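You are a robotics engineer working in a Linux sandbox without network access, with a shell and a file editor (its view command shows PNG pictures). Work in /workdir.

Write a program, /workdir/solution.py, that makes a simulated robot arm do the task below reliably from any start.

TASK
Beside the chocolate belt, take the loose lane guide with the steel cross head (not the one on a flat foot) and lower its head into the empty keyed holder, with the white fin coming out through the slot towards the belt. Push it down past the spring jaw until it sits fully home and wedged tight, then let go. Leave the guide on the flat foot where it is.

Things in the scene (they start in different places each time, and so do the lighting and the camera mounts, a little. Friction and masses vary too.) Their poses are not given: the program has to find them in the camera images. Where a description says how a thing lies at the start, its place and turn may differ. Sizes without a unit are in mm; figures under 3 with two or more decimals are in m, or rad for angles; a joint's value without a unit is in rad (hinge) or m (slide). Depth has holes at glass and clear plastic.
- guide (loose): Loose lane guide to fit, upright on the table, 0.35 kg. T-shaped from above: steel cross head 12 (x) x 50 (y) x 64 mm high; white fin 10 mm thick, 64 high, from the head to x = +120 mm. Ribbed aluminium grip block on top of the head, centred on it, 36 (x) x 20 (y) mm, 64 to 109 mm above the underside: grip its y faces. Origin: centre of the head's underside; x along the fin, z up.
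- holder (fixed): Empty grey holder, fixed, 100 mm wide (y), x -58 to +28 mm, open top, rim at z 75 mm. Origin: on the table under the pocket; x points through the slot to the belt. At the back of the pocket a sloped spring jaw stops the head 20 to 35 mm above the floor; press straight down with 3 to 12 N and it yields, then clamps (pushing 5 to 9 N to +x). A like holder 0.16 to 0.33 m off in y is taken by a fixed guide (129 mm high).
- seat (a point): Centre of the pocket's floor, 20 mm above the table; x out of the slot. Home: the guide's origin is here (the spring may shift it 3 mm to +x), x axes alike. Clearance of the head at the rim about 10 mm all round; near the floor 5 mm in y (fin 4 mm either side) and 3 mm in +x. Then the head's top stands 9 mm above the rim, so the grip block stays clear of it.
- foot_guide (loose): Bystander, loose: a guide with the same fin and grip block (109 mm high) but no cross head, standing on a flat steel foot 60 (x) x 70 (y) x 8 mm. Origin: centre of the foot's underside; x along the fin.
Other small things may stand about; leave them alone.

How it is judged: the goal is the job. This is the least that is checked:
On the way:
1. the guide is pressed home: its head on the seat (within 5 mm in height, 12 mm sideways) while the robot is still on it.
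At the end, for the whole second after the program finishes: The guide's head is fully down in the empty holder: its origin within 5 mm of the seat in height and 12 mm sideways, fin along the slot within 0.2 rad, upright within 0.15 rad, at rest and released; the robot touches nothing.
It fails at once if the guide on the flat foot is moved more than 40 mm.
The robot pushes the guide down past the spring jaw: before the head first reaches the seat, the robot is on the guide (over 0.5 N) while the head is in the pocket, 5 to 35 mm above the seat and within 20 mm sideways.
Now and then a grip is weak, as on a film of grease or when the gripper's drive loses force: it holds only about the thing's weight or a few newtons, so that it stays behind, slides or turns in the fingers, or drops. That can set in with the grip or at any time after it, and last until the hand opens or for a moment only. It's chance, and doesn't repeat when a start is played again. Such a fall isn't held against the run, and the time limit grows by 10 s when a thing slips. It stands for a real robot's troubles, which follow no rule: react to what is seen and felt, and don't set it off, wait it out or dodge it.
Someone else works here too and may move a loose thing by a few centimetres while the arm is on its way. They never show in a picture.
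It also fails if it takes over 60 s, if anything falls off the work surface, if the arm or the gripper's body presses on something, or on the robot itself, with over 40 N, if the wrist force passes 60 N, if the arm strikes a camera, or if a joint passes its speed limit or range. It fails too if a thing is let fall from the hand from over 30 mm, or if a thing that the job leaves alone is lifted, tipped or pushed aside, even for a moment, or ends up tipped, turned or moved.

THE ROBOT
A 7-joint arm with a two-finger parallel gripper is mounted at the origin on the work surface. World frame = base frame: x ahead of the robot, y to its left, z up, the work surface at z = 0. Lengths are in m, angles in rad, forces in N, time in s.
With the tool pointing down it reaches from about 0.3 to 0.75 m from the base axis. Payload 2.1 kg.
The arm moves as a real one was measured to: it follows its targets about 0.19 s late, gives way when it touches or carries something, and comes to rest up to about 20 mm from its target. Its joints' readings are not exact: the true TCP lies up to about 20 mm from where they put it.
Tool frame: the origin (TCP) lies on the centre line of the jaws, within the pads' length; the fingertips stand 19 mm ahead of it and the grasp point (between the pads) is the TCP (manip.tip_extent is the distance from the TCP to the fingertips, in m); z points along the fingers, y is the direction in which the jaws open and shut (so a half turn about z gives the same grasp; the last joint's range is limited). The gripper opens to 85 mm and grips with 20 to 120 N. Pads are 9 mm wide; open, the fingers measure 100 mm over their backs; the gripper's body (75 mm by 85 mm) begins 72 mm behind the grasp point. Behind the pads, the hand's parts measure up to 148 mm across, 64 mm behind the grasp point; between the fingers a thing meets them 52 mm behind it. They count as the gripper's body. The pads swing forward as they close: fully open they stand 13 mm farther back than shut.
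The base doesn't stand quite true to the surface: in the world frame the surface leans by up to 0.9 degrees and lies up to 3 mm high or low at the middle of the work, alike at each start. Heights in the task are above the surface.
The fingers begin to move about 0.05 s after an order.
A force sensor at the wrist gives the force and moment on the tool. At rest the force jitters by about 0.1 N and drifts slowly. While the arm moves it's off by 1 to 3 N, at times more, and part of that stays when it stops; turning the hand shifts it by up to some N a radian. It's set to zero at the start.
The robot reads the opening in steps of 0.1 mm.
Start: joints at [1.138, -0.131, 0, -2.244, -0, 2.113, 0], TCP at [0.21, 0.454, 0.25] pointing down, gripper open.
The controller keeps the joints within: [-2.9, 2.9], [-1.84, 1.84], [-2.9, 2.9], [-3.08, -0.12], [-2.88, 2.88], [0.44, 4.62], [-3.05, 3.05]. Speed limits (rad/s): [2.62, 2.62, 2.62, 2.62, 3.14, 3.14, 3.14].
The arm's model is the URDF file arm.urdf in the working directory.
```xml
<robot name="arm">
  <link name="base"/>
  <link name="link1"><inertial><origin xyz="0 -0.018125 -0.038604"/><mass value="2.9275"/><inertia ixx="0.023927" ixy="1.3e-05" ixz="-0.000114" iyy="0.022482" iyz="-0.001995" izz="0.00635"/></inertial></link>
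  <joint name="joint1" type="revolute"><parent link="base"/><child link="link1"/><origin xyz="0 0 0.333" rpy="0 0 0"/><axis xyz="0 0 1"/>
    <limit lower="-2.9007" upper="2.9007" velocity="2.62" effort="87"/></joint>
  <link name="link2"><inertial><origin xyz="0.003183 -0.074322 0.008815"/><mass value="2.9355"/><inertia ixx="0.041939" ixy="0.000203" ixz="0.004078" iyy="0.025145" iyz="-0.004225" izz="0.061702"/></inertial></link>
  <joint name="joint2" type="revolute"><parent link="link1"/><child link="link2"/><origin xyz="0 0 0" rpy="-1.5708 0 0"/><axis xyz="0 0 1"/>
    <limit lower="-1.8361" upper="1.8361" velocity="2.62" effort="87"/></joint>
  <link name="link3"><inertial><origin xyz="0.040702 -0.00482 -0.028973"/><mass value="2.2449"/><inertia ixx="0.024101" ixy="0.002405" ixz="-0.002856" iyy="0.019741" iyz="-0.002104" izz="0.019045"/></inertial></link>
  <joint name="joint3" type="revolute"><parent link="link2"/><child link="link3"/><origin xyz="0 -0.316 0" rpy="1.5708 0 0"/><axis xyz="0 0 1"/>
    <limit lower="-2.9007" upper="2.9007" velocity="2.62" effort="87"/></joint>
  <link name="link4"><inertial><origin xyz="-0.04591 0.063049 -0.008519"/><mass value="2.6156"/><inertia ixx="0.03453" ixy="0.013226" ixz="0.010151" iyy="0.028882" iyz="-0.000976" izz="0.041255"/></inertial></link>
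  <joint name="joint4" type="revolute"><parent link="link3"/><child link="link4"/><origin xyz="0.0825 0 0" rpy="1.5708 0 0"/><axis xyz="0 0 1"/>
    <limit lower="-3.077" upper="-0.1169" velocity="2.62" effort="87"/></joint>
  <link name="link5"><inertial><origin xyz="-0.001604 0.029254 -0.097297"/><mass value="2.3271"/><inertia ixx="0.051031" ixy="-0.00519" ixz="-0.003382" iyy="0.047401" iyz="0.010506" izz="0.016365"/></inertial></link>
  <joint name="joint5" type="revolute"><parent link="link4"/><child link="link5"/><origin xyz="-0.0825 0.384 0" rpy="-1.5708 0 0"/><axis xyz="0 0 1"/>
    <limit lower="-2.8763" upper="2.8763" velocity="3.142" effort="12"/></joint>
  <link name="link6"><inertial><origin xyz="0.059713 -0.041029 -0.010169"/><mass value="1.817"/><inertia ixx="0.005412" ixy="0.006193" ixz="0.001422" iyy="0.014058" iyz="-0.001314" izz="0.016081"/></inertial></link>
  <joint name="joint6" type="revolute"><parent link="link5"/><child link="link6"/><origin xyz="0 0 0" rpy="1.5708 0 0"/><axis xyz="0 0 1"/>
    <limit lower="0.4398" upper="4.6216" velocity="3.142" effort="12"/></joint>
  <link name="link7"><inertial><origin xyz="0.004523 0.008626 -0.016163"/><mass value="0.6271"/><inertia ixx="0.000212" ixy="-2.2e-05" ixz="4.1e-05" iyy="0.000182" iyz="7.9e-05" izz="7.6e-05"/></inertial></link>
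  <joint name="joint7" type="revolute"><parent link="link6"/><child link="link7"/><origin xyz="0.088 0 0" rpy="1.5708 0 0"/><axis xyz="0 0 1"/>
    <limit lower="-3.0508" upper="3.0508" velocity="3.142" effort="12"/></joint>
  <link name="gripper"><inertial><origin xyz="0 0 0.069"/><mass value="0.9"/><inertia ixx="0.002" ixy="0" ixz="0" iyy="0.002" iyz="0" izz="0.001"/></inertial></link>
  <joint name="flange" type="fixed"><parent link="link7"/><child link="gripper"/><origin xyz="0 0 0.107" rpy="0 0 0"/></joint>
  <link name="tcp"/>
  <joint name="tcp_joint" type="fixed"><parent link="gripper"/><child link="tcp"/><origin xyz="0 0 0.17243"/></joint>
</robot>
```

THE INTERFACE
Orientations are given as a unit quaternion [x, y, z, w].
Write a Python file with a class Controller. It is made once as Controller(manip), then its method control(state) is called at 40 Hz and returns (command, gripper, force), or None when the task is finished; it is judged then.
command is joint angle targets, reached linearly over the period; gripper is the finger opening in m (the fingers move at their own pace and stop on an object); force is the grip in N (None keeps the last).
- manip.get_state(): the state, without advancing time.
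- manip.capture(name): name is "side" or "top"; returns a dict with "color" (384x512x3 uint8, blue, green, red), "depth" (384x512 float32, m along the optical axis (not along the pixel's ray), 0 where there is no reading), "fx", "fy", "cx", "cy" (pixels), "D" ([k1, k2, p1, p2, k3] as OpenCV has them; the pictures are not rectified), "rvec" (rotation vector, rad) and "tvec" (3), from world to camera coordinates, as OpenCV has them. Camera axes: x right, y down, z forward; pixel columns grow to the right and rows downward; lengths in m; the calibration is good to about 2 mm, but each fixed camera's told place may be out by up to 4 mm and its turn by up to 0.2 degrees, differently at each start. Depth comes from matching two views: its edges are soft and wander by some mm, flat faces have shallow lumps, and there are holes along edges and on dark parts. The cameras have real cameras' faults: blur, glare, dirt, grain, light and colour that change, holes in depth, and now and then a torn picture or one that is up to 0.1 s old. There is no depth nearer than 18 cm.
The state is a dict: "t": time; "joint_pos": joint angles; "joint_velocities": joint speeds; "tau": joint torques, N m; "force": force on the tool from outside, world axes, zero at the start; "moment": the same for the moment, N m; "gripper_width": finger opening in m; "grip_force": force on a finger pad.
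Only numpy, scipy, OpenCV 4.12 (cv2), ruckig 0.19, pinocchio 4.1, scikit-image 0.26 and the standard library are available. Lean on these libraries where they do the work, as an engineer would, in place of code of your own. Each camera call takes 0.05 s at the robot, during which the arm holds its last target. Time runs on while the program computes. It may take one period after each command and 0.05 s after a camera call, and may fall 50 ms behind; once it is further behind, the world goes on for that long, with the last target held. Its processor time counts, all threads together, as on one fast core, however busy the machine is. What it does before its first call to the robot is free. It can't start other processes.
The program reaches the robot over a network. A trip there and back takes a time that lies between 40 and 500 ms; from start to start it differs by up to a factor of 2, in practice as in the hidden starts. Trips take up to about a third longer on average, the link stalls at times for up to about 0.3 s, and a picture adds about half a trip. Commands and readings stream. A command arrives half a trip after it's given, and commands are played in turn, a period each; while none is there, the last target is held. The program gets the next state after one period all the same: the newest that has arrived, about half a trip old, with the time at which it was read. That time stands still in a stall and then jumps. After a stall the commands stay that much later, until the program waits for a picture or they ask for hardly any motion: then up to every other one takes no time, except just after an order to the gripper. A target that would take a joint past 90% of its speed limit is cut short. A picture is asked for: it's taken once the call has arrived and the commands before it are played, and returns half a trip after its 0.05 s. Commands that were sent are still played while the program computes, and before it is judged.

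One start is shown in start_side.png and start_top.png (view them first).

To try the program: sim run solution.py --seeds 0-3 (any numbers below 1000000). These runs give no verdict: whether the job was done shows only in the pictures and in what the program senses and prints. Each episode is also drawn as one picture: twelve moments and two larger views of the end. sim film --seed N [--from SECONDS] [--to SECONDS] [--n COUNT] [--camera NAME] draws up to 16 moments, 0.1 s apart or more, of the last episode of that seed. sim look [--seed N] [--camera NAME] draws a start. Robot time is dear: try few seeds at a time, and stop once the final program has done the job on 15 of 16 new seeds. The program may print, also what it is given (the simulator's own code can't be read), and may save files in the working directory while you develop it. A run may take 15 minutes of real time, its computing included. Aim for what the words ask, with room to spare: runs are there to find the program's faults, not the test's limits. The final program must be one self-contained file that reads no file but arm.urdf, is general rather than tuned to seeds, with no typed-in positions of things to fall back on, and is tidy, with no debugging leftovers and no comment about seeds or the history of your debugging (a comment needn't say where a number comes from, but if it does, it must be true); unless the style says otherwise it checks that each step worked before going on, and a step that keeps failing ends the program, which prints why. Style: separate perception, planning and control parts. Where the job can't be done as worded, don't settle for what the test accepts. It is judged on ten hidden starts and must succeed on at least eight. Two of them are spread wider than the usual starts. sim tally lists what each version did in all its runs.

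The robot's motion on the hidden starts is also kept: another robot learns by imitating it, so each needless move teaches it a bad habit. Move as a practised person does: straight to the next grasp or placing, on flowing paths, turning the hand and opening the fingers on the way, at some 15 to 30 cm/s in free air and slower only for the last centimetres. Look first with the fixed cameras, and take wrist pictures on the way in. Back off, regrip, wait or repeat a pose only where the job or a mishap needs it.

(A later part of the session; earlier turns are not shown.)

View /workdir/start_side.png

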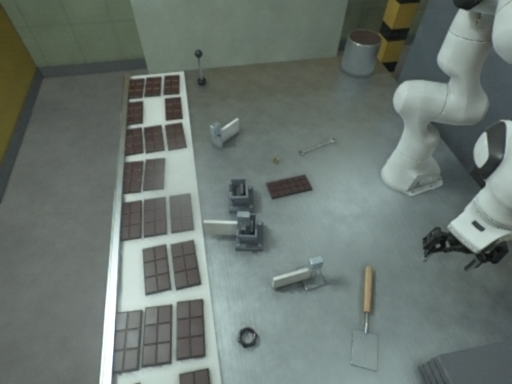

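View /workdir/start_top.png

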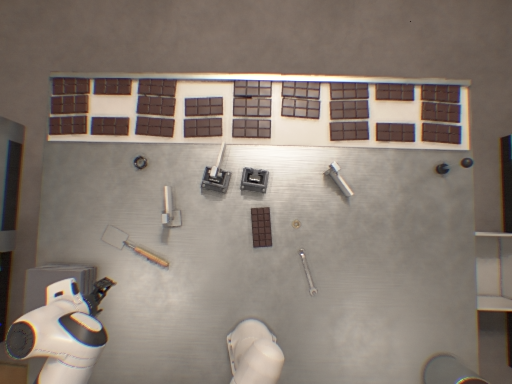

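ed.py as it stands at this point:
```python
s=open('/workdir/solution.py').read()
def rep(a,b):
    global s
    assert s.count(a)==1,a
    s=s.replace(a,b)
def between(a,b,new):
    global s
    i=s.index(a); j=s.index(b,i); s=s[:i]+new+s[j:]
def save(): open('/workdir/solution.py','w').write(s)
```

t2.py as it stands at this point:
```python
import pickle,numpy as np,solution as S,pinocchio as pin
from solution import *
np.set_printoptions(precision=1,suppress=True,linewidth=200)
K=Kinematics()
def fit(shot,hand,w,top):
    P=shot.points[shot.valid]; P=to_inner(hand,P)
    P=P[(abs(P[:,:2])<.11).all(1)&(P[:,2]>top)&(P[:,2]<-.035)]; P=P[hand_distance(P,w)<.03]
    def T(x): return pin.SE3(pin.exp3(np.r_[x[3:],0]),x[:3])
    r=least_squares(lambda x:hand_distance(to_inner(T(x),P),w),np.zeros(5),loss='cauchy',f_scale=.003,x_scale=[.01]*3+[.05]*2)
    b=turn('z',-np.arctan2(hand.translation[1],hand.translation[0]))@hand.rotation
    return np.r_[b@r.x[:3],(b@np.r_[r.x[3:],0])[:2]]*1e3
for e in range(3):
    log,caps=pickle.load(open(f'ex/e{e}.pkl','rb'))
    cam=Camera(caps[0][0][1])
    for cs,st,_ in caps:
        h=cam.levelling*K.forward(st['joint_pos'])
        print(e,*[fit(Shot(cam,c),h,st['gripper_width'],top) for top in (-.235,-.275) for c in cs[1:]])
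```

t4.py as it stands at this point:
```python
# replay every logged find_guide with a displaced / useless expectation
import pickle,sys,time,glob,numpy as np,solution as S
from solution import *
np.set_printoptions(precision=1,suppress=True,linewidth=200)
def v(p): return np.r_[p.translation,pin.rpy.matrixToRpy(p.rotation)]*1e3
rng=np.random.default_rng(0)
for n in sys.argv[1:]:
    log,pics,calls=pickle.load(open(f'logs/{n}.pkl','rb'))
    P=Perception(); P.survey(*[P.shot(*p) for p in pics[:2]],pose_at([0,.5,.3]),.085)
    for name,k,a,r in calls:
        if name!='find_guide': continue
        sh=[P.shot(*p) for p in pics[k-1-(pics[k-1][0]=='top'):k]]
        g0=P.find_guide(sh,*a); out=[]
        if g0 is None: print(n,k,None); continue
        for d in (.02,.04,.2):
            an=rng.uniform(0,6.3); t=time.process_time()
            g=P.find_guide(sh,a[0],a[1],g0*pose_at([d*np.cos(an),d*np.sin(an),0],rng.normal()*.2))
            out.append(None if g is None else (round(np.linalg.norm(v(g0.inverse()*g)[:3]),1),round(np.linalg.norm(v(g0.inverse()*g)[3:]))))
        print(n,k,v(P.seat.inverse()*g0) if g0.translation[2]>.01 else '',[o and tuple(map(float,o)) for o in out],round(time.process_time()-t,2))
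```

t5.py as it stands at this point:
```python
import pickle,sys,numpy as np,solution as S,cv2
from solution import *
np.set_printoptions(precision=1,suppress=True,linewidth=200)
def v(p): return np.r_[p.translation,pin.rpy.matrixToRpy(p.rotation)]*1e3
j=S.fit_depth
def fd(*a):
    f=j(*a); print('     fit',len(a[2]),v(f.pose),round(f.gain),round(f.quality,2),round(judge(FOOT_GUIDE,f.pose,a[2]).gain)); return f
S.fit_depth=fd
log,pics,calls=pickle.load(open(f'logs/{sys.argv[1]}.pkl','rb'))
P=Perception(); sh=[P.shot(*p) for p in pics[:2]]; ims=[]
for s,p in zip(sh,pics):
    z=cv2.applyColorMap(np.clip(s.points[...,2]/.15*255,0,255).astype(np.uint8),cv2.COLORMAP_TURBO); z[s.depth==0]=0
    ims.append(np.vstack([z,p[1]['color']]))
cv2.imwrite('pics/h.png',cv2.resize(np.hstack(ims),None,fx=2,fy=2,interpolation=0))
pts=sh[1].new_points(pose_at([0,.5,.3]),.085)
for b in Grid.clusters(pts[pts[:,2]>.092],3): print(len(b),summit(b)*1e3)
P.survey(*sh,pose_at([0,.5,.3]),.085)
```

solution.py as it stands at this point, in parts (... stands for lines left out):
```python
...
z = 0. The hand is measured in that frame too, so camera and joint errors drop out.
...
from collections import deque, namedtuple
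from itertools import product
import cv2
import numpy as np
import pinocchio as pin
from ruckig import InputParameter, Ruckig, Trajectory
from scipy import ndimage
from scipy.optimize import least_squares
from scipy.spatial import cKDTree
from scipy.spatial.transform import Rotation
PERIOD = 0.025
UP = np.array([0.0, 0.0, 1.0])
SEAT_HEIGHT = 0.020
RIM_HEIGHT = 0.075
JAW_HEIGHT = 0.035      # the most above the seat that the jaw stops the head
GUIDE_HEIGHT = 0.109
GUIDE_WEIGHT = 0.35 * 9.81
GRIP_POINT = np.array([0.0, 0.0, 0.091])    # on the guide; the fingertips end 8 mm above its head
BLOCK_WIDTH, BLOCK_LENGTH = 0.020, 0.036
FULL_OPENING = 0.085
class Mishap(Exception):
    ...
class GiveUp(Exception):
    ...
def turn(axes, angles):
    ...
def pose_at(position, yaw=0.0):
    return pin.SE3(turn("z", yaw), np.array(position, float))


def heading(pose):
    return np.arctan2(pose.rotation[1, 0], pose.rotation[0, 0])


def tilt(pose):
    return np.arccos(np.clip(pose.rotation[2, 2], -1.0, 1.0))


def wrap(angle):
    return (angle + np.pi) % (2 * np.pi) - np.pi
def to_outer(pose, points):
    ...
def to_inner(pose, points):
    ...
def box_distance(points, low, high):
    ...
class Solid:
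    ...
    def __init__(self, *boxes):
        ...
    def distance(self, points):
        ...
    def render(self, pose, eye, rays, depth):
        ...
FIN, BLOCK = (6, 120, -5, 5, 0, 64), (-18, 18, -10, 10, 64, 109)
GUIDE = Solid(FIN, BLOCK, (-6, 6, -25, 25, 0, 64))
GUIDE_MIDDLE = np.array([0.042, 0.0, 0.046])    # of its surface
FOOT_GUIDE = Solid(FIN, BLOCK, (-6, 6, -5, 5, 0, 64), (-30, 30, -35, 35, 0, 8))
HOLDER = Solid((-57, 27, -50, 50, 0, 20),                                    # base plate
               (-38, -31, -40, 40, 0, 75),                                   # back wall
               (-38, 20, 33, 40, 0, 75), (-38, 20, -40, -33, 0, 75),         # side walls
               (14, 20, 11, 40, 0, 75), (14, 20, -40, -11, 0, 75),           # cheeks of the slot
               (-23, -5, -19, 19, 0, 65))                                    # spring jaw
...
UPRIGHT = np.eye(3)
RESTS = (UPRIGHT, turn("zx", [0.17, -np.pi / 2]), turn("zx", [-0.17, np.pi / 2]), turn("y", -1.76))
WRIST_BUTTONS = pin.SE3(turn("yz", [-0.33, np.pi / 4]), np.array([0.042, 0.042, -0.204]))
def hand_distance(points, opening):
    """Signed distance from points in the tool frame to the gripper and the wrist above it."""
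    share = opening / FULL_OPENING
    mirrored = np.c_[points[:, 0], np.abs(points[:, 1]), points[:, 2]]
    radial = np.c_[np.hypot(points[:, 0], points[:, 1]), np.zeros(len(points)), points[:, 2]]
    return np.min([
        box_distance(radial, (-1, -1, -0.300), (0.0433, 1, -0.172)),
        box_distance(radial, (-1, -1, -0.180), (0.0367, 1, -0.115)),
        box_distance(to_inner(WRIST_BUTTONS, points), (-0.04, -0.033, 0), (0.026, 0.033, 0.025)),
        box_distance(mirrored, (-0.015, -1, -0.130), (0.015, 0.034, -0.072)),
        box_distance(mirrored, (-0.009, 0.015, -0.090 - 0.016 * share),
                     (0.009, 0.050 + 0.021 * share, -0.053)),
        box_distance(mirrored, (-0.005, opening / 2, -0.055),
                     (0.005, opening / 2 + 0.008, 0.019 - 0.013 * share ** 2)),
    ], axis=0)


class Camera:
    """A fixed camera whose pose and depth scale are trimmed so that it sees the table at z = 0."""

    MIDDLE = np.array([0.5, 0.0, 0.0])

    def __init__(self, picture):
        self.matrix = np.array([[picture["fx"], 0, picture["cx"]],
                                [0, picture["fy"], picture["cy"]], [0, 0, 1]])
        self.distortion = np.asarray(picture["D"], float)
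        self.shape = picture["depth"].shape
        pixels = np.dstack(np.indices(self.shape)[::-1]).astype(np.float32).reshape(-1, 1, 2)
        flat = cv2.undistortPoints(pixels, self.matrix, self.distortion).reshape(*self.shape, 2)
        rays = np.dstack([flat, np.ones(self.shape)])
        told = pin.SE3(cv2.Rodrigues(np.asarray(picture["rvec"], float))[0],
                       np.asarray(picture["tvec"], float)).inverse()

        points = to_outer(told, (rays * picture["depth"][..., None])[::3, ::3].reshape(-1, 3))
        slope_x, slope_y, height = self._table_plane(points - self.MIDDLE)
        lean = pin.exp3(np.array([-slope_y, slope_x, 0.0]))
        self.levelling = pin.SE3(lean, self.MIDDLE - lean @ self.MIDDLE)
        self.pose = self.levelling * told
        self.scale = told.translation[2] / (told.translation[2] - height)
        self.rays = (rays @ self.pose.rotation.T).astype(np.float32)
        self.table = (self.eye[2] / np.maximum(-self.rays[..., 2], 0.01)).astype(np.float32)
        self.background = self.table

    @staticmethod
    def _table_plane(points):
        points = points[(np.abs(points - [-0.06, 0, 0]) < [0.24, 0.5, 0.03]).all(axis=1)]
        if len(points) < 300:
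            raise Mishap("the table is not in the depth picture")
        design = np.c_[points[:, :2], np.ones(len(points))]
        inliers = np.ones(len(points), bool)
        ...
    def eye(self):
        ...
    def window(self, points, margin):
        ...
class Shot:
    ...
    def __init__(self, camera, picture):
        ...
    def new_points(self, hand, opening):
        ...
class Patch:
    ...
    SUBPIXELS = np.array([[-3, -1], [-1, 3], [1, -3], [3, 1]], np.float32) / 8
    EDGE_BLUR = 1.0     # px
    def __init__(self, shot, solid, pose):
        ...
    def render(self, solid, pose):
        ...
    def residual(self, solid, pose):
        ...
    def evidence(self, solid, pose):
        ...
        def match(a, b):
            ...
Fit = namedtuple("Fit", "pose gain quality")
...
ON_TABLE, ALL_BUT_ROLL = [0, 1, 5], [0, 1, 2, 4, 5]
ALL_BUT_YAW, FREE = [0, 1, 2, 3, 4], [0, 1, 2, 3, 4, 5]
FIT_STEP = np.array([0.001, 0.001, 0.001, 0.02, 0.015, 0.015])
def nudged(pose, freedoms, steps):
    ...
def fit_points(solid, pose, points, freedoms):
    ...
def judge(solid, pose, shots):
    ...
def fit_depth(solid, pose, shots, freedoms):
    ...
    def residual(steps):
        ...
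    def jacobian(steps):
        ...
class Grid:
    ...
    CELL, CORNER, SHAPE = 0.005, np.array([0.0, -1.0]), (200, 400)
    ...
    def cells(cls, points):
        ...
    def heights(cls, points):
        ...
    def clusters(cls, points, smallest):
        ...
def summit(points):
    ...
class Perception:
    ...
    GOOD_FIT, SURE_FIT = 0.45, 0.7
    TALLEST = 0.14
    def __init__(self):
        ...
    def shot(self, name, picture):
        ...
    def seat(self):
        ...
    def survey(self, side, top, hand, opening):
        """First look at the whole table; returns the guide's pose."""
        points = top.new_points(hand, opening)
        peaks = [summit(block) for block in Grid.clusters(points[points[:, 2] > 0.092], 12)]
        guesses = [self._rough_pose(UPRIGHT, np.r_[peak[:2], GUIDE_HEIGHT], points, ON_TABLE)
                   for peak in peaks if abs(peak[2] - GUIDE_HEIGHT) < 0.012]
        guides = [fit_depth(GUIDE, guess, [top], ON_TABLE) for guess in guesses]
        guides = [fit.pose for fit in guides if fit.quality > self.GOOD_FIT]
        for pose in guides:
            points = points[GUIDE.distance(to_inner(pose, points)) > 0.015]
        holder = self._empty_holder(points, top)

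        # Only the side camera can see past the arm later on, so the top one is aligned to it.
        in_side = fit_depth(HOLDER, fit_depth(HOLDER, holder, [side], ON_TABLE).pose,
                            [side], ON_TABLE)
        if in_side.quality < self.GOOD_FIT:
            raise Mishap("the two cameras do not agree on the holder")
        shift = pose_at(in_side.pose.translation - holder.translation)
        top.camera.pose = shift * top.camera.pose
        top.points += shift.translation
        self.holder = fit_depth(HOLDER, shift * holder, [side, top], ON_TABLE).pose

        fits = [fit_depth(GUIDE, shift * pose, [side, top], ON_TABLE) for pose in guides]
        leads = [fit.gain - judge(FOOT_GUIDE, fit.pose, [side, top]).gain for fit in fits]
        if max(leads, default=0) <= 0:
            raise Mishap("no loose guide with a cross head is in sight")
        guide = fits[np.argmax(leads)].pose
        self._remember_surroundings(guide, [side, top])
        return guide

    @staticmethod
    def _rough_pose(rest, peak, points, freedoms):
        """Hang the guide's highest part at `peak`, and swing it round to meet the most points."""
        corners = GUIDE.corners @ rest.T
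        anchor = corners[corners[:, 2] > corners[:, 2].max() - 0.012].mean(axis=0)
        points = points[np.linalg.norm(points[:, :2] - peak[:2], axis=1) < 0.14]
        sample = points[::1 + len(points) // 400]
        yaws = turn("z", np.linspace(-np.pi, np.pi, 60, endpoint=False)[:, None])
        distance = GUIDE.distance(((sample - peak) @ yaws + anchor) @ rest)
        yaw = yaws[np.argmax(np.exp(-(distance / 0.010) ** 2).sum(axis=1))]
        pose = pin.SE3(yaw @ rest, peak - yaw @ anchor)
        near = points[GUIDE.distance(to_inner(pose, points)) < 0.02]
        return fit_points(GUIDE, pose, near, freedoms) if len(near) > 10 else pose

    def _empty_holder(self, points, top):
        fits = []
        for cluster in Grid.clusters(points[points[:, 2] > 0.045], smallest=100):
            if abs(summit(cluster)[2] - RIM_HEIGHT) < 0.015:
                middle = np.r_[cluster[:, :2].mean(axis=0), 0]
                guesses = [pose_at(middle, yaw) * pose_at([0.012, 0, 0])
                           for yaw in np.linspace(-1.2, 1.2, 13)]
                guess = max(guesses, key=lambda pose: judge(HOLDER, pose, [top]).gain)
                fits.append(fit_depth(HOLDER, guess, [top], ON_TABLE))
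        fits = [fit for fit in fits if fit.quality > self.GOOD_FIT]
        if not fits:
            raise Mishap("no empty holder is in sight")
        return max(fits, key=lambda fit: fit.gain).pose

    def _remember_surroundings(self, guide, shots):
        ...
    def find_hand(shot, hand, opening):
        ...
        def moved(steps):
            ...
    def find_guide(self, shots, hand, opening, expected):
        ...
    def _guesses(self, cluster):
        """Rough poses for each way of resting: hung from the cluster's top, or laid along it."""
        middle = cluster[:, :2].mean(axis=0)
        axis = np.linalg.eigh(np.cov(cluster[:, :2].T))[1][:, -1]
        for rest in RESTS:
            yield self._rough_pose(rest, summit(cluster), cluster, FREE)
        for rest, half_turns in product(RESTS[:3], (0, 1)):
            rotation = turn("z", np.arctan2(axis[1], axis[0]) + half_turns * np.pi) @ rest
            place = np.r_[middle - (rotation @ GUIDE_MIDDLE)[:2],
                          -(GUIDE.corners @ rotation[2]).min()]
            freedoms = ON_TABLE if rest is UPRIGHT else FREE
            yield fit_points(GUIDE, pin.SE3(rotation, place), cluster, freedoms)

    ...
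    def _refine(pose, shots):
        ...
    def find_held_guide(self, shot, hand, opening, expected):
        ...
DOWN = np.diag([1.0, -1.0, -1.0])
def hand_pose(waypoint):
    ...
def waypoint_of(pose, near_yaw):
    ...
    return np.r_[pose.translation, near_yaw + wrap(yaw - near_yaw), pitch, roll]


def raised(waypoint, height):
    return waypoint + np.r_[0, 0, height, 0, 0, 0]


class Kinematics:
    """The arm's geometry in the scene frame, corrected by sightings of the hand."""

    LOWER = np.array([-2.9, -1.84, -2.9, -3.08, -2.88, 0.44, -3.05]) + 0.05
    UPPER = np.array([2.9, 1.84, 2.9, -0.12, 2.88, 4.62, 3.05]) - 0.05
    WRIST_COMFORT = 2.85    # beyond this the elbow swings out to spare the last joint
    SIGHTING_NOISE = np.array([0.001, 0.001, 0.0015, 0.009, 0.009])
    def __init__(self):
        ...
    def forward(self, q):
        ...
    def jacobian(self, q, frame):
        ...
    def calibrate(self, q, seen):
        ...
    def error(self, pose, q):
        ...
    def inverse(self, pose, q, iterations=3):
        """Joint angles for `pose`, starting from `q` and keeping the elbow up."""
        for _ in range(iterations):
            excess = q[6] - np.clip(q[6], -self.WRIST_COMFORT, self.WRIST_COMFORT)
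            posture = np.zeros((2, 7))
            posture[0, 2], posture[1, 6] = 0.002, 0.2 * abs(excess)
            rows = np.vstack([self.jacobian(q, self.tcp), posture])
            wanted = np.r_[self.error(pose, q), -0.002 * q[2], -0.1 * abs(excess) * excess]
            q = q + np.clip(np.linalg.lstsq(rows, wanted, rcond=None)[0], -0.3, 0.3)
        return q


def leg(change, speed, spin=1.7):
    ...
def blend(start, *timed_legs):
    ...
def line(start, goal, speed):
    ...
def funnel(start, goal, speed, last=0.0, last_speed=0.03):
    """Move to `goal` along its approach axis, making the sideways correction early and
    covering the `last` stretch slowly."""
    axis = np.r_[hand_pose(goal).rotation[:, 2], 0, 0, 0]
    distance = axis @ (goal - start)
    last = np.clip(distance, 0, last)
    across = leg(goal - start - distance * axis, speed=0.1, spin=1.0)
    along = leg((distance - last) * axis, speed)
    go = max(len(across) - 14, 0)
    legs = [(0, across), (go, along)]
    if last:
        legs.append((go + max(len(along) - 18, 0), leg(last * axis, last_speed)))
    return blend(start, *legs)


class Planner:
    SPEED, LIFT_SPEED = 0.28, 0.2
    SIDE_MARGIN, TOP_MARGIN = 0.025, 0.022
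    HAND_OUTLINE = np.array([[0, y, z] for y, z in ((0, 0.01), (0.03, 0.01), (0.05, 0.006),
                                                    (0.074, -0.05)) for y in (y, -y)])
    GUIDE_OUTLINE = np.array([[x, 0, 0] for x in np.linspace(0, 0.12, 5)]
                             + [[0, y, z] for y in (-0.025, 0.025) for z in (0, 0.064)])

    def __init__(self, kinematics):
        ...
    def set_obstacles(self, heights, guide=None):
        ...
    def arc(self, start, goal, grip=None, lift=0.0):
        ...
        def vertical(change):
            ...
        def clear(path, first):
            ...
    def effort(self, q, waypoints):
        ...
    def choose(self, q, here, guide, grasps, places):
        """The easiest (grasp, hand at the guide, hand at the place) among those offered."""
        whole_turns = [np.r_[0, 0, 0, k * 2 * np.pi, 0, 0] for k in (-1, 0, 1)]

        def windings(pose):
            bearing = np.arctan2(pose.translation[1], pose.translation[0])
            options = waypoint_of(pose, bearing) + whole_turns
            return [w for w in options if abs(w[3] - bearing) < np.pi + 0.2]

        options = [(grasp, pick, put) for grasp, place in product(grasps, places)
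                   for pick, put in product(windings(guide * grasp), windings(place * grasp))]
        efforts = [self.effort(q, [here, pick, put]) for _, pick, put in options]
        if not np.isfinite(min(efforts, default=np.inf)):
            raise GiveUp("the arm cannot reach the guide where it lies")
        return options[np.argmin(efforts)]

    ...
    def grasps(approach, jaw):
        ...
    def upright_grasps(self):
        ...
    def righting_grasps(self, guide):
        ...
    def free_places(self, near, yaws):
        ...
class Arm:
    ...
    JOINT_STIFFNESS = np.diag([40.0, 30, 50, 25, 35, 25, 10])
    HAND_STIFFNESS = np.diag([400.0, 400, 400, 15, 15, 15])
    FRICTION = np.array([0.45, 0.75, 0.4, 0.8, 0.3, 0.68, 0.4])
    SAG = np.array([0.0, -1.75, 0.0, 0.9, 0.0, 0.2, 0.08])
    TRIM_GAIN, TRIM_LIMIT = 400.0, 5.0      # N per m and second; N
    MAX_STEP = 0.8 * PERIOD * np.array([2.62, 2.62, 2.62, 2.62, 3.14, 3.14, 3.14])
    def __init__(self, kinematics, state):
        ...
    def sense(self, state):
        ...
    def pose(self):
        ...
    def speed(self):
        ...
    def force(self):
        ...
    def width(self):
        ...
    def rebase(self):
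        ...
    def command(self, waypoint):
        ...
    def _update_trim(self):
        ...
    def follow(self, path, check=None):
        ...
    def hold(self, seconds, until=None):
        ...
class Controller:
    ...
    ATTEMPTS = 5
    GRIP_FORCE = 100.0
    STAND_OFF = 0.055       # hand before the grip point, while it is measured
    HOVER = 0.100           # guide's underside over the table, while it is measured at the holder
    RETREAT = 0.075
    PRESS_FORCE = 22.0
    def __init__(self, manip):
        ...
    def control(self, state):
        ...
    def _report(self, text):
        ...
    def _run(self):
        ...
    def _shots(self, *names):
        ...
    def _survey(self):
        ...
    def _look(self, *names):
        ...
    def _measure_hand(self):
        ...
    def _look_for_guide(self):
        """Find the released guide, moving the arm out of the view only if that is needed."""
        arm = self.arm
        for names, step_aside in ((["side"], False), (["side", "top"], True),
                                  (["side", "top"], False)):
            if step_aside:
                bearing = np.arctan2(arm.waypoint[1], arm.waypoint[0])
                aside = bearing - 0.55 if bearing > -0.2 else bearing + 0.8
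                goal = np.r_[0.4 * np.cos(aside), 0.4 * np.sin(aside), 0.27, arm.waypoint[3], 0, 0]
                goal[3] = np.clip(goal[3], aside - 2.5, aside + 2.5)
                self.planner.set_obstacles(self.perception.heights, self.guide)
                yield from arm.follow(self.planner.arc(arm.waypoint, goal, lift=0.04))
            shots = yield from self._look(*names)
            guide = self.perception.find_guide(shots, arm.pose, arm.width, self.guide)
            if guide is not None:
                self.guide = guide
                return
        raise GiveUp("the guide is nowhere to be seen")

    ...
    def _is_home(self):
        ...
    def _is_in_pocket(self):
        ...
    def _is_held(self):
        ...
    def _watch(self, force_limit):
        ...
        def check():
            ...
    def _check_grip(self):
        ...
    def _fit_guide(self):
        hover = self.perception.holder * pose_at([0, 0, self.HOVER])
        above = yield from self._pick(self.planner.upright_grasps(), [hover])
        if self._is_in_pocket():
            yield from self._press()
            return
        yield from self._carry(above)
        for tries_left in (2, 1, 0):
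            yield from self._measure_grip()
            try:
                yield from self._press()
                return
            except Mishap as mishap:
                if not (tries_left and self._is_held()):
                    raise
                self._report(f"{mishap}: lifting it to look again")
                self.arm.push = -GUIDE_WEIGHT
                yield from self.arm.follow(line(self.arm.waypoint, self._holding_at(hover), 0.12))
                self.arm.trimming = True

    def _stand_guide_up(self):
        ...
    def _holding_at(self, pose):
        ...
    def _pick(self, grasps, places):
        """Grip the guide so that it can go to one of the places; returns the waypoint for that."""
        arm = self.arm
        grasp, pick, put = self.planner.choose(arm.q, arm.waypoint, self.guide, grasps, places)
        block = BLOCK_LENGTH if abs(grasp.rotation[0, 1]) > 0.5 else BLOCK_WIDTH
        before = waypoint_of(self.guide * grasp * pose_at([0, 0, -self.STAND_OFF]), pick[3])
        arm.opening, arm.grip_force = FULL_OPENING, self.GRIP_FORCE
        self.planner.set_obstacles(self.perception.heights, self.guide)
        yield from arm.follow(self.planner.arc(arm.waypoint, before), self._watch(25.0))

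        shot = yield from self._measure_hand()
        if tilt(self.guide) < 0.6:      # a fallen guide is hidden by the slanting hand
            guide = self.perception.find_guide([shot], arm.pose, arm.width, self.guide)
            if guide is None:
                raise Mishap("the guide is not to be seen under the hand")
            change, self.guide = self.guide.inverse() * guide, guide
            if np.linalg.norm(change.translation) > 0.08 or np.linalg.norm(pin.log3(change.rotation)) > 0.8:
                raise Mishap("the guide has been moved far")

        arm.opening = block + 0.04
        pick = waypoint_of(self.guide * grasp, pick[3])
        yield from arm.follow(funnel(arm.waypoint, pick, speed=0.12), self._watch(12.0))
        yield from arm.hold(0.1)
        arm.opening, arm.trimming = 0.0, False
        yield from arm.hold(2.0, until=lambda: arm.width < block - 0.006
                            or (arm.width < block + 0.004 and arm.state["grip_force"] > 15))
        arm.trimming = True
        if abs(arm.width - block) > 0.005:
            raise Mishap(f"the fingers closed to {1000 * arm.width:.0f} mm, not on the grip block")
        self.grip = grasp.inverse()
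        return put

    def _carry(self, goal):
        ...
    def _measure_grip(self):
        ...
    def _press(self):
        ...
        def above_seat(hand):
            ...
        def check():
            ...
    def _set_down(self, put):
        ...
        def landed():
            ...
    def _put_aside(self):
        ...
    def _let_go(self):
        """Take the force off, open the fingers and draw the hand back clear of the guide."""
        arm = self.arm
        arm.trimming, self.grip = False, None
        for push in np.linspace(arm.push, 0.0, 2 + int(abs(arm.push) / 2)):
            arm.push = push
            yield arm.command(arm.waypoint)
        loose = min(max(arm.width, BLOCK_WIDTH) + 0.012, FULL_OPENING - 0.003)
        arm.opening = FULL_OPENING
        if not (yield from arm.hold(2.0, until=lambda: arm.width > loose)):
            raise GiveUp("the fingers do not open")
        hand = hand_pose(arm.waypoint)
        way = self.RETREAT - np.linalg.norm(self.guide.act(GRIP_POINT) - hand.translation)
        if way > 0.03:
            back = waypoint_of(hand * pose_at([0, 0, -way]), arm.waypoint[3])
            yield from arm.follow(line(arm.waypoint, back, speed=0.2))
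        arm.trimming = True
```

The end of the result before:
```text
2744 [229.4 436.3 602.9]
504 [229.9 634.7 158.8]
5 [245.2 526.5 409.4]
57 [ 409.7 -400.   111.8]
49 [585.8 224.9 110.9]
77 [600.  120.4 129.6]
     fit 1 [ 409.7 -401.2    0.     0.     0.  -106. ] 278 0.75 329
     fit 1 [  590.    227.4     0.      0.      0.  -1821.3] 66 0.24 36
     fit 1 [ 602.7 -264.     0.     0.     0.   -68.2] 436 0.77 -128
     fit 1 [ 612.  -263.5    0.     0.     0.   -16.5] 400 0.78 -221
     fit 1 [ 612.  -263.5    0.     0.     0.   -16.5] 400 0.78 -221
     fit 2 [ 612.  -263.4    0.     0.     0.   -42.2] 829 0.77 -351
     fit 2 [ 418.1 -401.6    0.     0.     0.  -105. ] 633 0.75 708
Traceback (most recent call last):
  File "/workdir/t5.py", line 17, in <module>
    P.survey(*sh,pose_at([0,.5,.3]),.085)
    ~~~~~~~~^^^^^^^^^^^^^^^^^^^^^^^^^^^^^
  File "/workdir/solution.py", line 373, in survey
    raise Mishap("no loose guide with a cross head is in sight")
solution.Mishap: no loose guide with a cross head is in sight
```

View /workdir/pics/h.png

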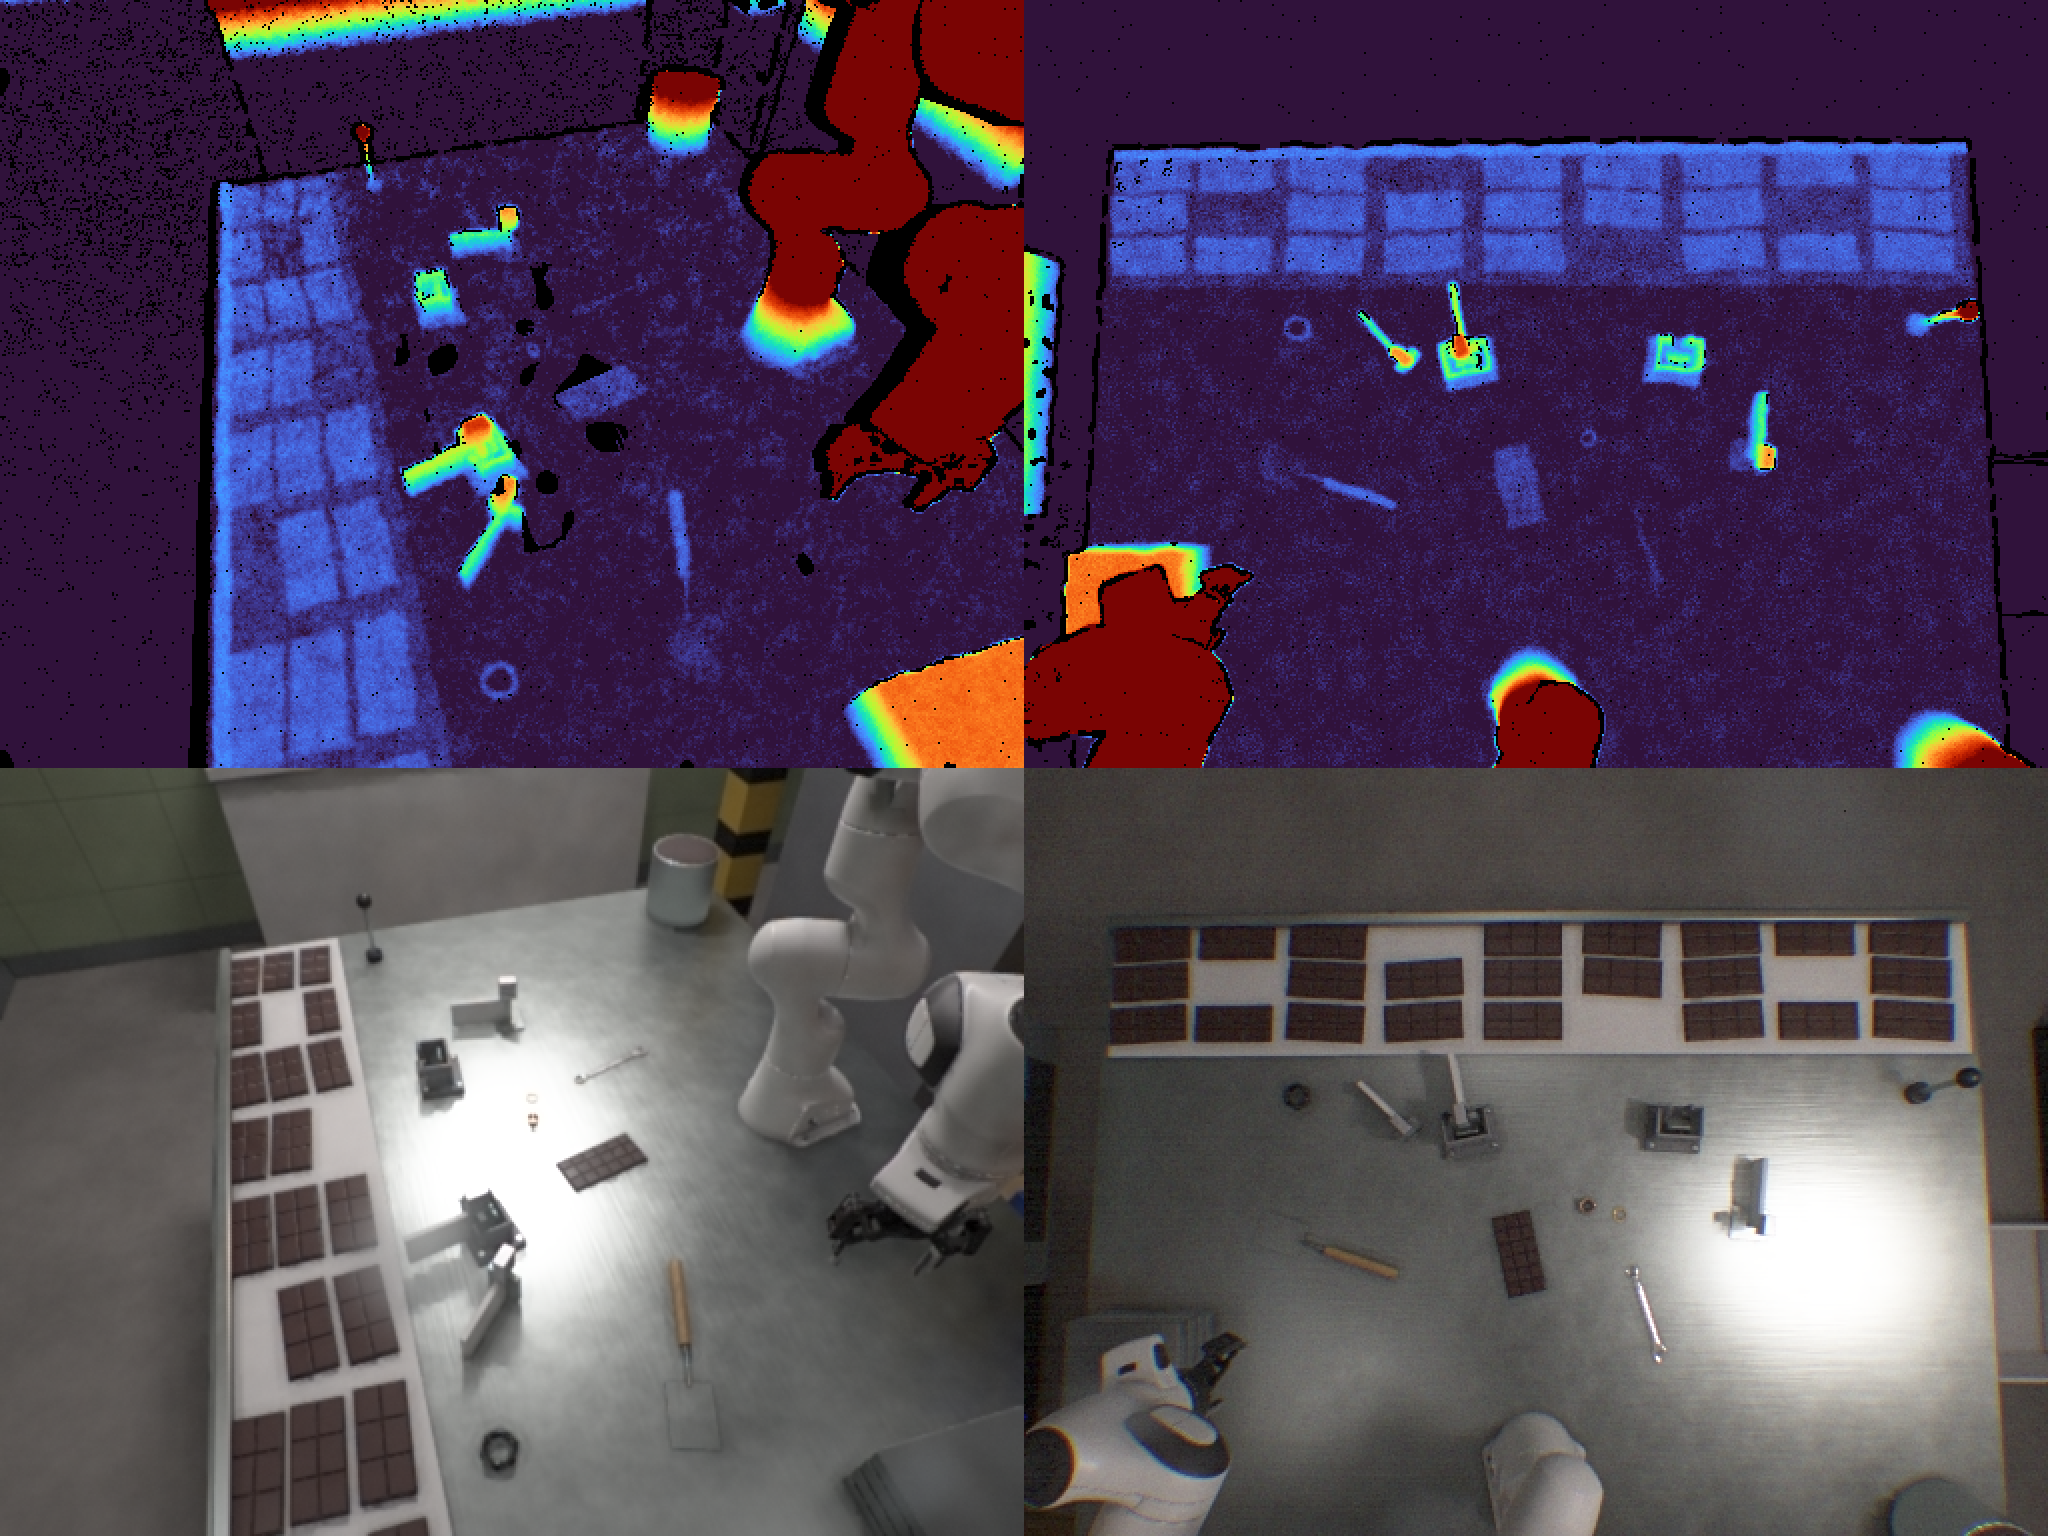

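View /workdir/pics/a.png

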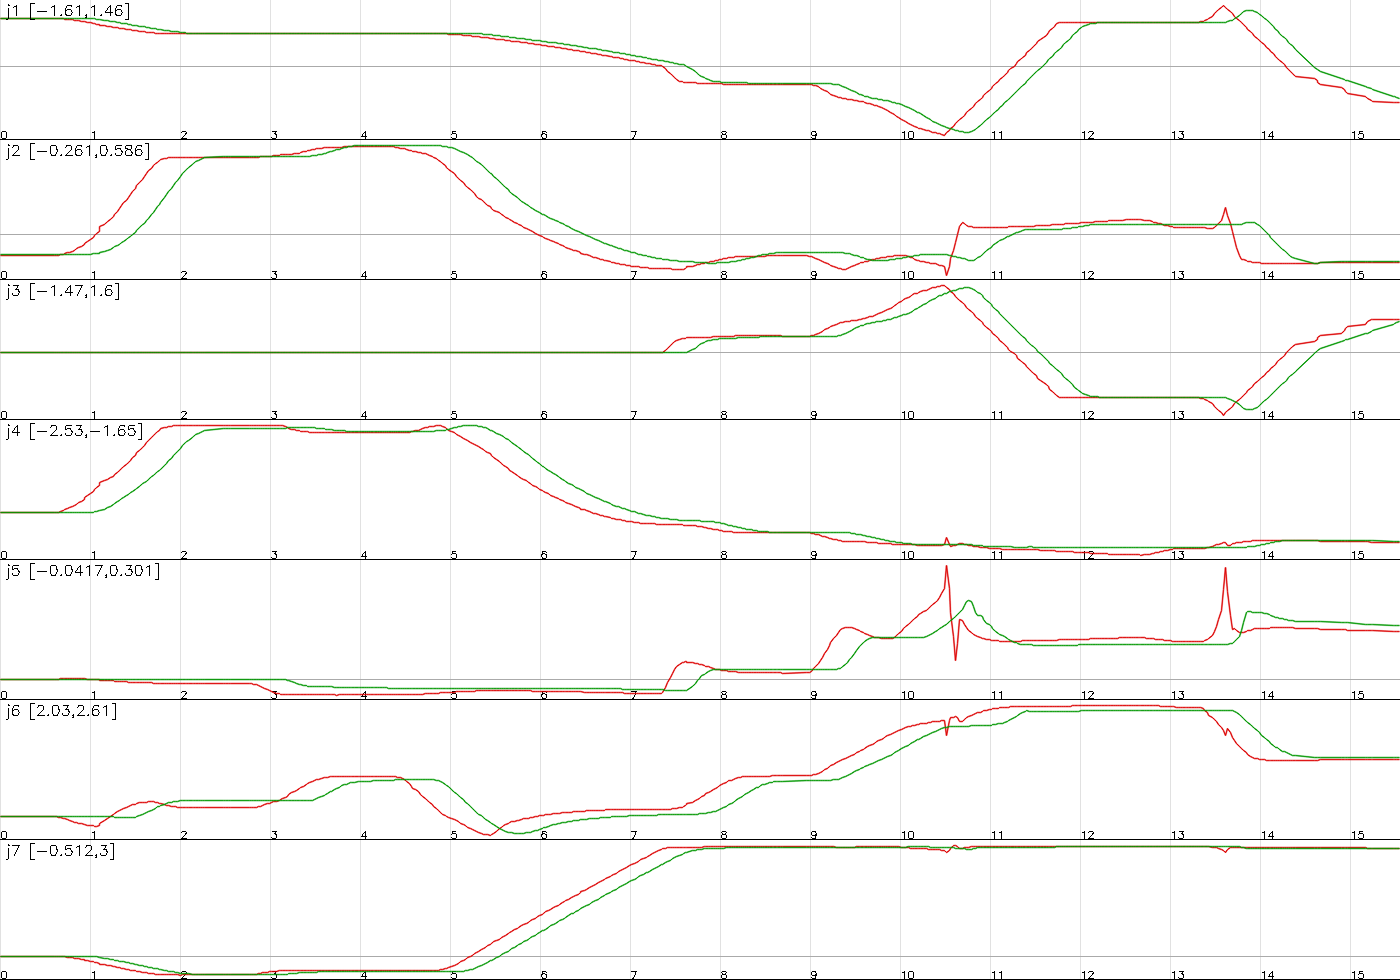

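```bash
cd /workdir; export OMP_NUM_THREADS=1 OPENBLAS_NUM_THREADS=1; python3 - <<'E'
from ed import *
between("    @staticmethod\n    def _rough_pose","    def _empty_holder",'''    @staticmethod
    def _hung_poses(rest, peak, points, freedoms):
        """Hang the guide's highest part at `peak` and swing it round to where it meets points."""
        corners = GUIDE.corners @ rest.T
        anchor = corners[corners[:, 2] > corners[:, 2].max() - 0.012].mean(axis=0)
        points = points[np.linalg.norm(points[:, :2] - peak[:2], axis=1) < 0.14]
        sample = points[::1 + len(points) // 400]
        yaws = turn("z", np.linspace(-np.pi, np.pi, 60, endpoint=False)[:, None])
        distance = GUIDE.distance(((sample - peak) @ yaws + anchor) @ rest)
        score = np.exp(-(distance / 0.010) ** 2).sum(axis=1)
        score *= score == ndimage.maximum_filter1d(score, 9, mode="wrap")
        for yaw in yaws[np.argsort(score)[-3 if rest is UPRIGHT else -1:]]:
            pose = pin.SE3(yaw @ rest, peak - yaw @ anchor)
            near = points[GUIDE.distance(to_inner(pose, points)) < 0.02]
            yield fit_points(GUIDE, pose, near, freedoms) if len(near) > 10 else pose

''')
rep("yield self._rough_pose(","yield from self._hung_poses(")
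between("        peaks = [summit","        for pose in guides:",'''        guides = self._standing_guides(np.vstack([points, side.new_points(hand, opening)]), top)
''')
rep('''    @staticmethod
    def _hung_poses''','''    def _standing_guides(self, points, shot):
        """The poses of the loose guides, of either kind, found by their grip blocks."""
        fits = []
        for block in Grid.clusters(points[points[:, 2] > 0.092], smallest=12):
            x, y, z = summit(block)
            if abs(z - GUIDE_HEIGHT) < 0.013:
                guesses = self._hung_poses(UPRIGHT, np.r_[x, y, GUIDE_HEIGHT], points, ON_TABLE)
                fits.append(max((fit_depth(GUIDE, guess, [shot], ON_TABLE) for guess in guesses),
                                key=lambda fit: fit.gain))
        return [fit.pose for fit in fits if fit.quality > self.GOOD_FIT]

    @staticmethod
    def _hung_poses''')
rep("    WRIST_COMFORT = 2.85    # beyond this the elbow swings out to spare the last joint\n","")
between('''        """Joint angles for `pose`''',"def leg(",'''        """Joint angles for `pose`, starting from `q`. Joint 3 stays at zero: elbow up."""
        for _ in range(iterations):
            rows = np.vstack([self.jacobian(q, self.tcp), np.eye(7)[2]])
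            wanted = np.r_[self.error(pose, q), -q[2]]
            q = q + np.clip(np.linalg.lstsq(rows, wanted, rcond=1e-3)[0], -0.3, 0.3)
        return q


''')
between("        whole_turns = [","        if not np.isfinite(min(",'''        def windings(pose, limit):
            middle = waypoint_of(pose, bearing(pose.translation))
            options = middle + np.outer([-1, 0, 1], [0, 0, 0, 2 * np.pi, 0, 0])
            return [option for option in options if abs(option[3] - bearing(option)) <= limit]

        options, efforts = [], []
        for grasp, place in product(grasps, places):
            for pick, put in product(windings(guide * grasp, np.pi), windings(place * grasp, 2.8)):
                reachable = self.within_wrist_range(pick)
                options.append((grasp, reachable, put))
                efforts.append(self.effort(q, [here, reachable, put])
                               + 30 * abs(reachable[3] - pick[3]))
''')
rep('''    @staticmethod
    def grasps(''','''    def within_wrist_range(self, waypoint):
        """The wrist lacks a little of a full turn; closing fingers turn the guide by the rest."""
        yaw = bearing(waypoint) + np.clip(waypoint[3] - bearing(waypoint), -self.WRIST, self.WRIST)
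        return np.r_[waypoint[:3], yaw, waypoint[4:]]

    @staticmethod
    def grasps(''')
rep("    SPEED, LIFT_SPEED = 0.28, 0.2\n","    SPEED, LIFT_SPEED = 0.27, 0.2\n    WRIST = 2.95\n")
rep("def tilt(pose):","def bearing(position):\n    return np.arctan2(position[1], position[0])\n\n\ndef tilt(pose):")
rep("        before = waypoint_of(self.guide * grasp * pose_at([0, 0, -self.STAND_OFF]), pick[3])\n","        before = backed_off(pick, self.STAND_OFF)\n")
rep("pick = waypoint_of(self.guide * grasp, pick[3])","pick = self.planner.within_wrist_range(waypoint_of(self.guide * grasp, pick[3]))")
rep("class Kinematics:",'''def backed_off(waypoint, distance):
    return waypoint - np.r_[distance * hand_pose(waypoint).rotation[:, 2], 0, 0, 0]


class Kinematics:''')
between("        hand = hand_pose(arm.waypoint)\n        way","        arm.trimming = True\n",'''        way = self.RETREAT - np.linalg.norm(self.guide.act(GRIP_POINT) - arm.waypoint[:3])
        if way > 0.03:
            yield from arm.follow(line(arm.waypoint, backed_off(arm.waypoint, way), speed=0.2))
''')
rep('''                bearing = np.arctan2(arm.waypoint[1], arm.waypoint[0])
                aside = bearing - 0.55 if bearing > -0.2 else bearing + 0.8
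''','''                aside = bearing(arm.waypoint) + (-0.55 if bearing(arm.waypoint) > -0.2 else 0.8)
''')
save()
E
python3 t5.py 13 | tail -9
cat > a6.py <<'E'
import pickle,glob,numpy as np,cv2,solution as S
from solution import *
np.set_printoptions(precision=1,suppress=True,linewidth=200)
K=Kinematics(); data=[]
def add(ep,cam,pic,st):
    sh=Shot(cam,pic); K.base=cam.levelling; h=K.forward(st['joint_pos']); P=sh.points[sh.valid].astype(float); Q=to_inner(h,P)
    m=(abs(Q[:,:2])<.11).all(1)&(Q[:,2]>-.26)&(Q[:,2]<-.03); m[m]=hand_distance(Q[m],st['gripper_width'])<.03
    data.append((ep,cam.levelling,st['joint_pos'],st['gripper_width'],P[m],cam.eye))
for e in range(3):
    log,caps=pickle.load(open(f'ex/e{e}.pkl','rb')); cam=Camera(caps[0][0][1])
    for cs,st,_ in caps: add(e,cam,cs[1],st)
ep=3
for n in [10,11,12,14,15,17]:
    log,pics,calls=pickle.load(open(f'logs/{n}.pkl','rb')); cam=Camera(pics[0][1])
    W=np.array([l[1] for l in log]); 
    idx=[i for i in range(20,len(W)) if np.abs(W[i-1]-W[i-8]).max()<1e-9 and np.abs(W[i]-W[i-1]).max()>2e-3 and log[i+1][0]['t']-log[i-1][0]['t']>.12]
    ks=[k for name,k,_,_ in calls if name=='find_hand']; print(len(idx),len(ks))
    if len(idx)==len(ks):
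        for i,k in zip(idx,ks): add(ep,cam,pics[k-1][1],log[i+1][0])
        ep+=1
pickle.dump(data,open('hd.pkl','wb'))
def locs(x,step=6):
    K.offsets=x[:7]; out=[]
    for e,L,q,w,P,_ in data:
        K.base=pose_at(x[7+3*e:10+3*e])*L; out.append(to_inner(K.forward(q),P[::step]))
    return out
f=lambda x:np.concatenate([hand_distance(Q,d[3]) for Q,d in zip(locs(x),data)]+[x[:7]*.1,x[7:]*.5])
x=least_squares(f,np.zeros(7+3*ep),loss='cauchy',f_scale=.003,x_scale=.01,max_nfev=12).x; print(x*1e3); np.save('x.npy',x)
ims=[np.full((780,540,3),255,np.uint8) for _ in range(4)]
for im in ims:
    for g in range(-80,81,10): cv2.line(im,(270+3*g,0),(270+3*g,780),(230,)*3 if g%50 else (170,)*3)
    for g in range(-260,1,10): cv2.line(im,(0,800+3*g),(540,800+3*g),(230,)*3 if g%50 else (170,)*3)
for Q,d in zip(locs(x,1),data):
    e=hand_distance(Q,d[3])*1e3; Q=Q*1e3
    for k in (0,1):
        im=ims[k+2*int(d[3]<.04)]; u=np.clip((270+3*Q[:,k]).astype(int),0,539); v=np.clip((800+3*Q[:,2]).astype(int),0,779)
        im[v,u]=np.where(e[:,None]>2,(0,0,255),np.where(e[:,None]<-2,(255,0,0),(0,0,0)))
cv2.imwrite('pics/h.png',np.hstack(ims))
E
python3 a6.py
```

View /workdir/pics/h.png

```text
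     fit 1 [ 588.5  221.7    0.     0.    -0.  2218. ] -103 -0.34 -131
     fit 1 [  590.8   227.1     0.      0.      0.  -1731.9] 62 0.23 35
     fit 1 [587.  226.9   0.    0.   -0.  825.8] 173 0.75 101
     fit 1 [ 602.7 -264.     0.     0.     0.   -68.2] 436 0.77 -128
     fit 1 [ 612.  -263.5    0.     0.     0.   -16.5] 400 0.78 -221
     fit 1 [ 612.  -263.5    0.     0.     0.   -16.5] 400 0.78 -221
     fit 2 [ 612.  -263.4    0.     0.     0.   -42.2] 829 0.77 -351
     fit 2 [ 418.1 -401.7    0.     0.     0.  -101.8] 632 0.75 709
     fit 2 [591.6 226.4   0.    0.   -0.  808.3] 618 0.77 453
2 2
2 2
2 2
3 3
2 2
2 2
[  1.4  -6.    3.2 -14.   30.4 -12.5 -15.2   1.7   0.5   2.2   3.3   2.6   3.1   1.5  -1.4   2.8   2.3   3.    2.2  -0.5  -2.7   0.8   4.8  -1.2   4.1   1.1  -1.8   1.7  -0.1  -0.3   1.3  -1.   -1.9
   3.6]
```

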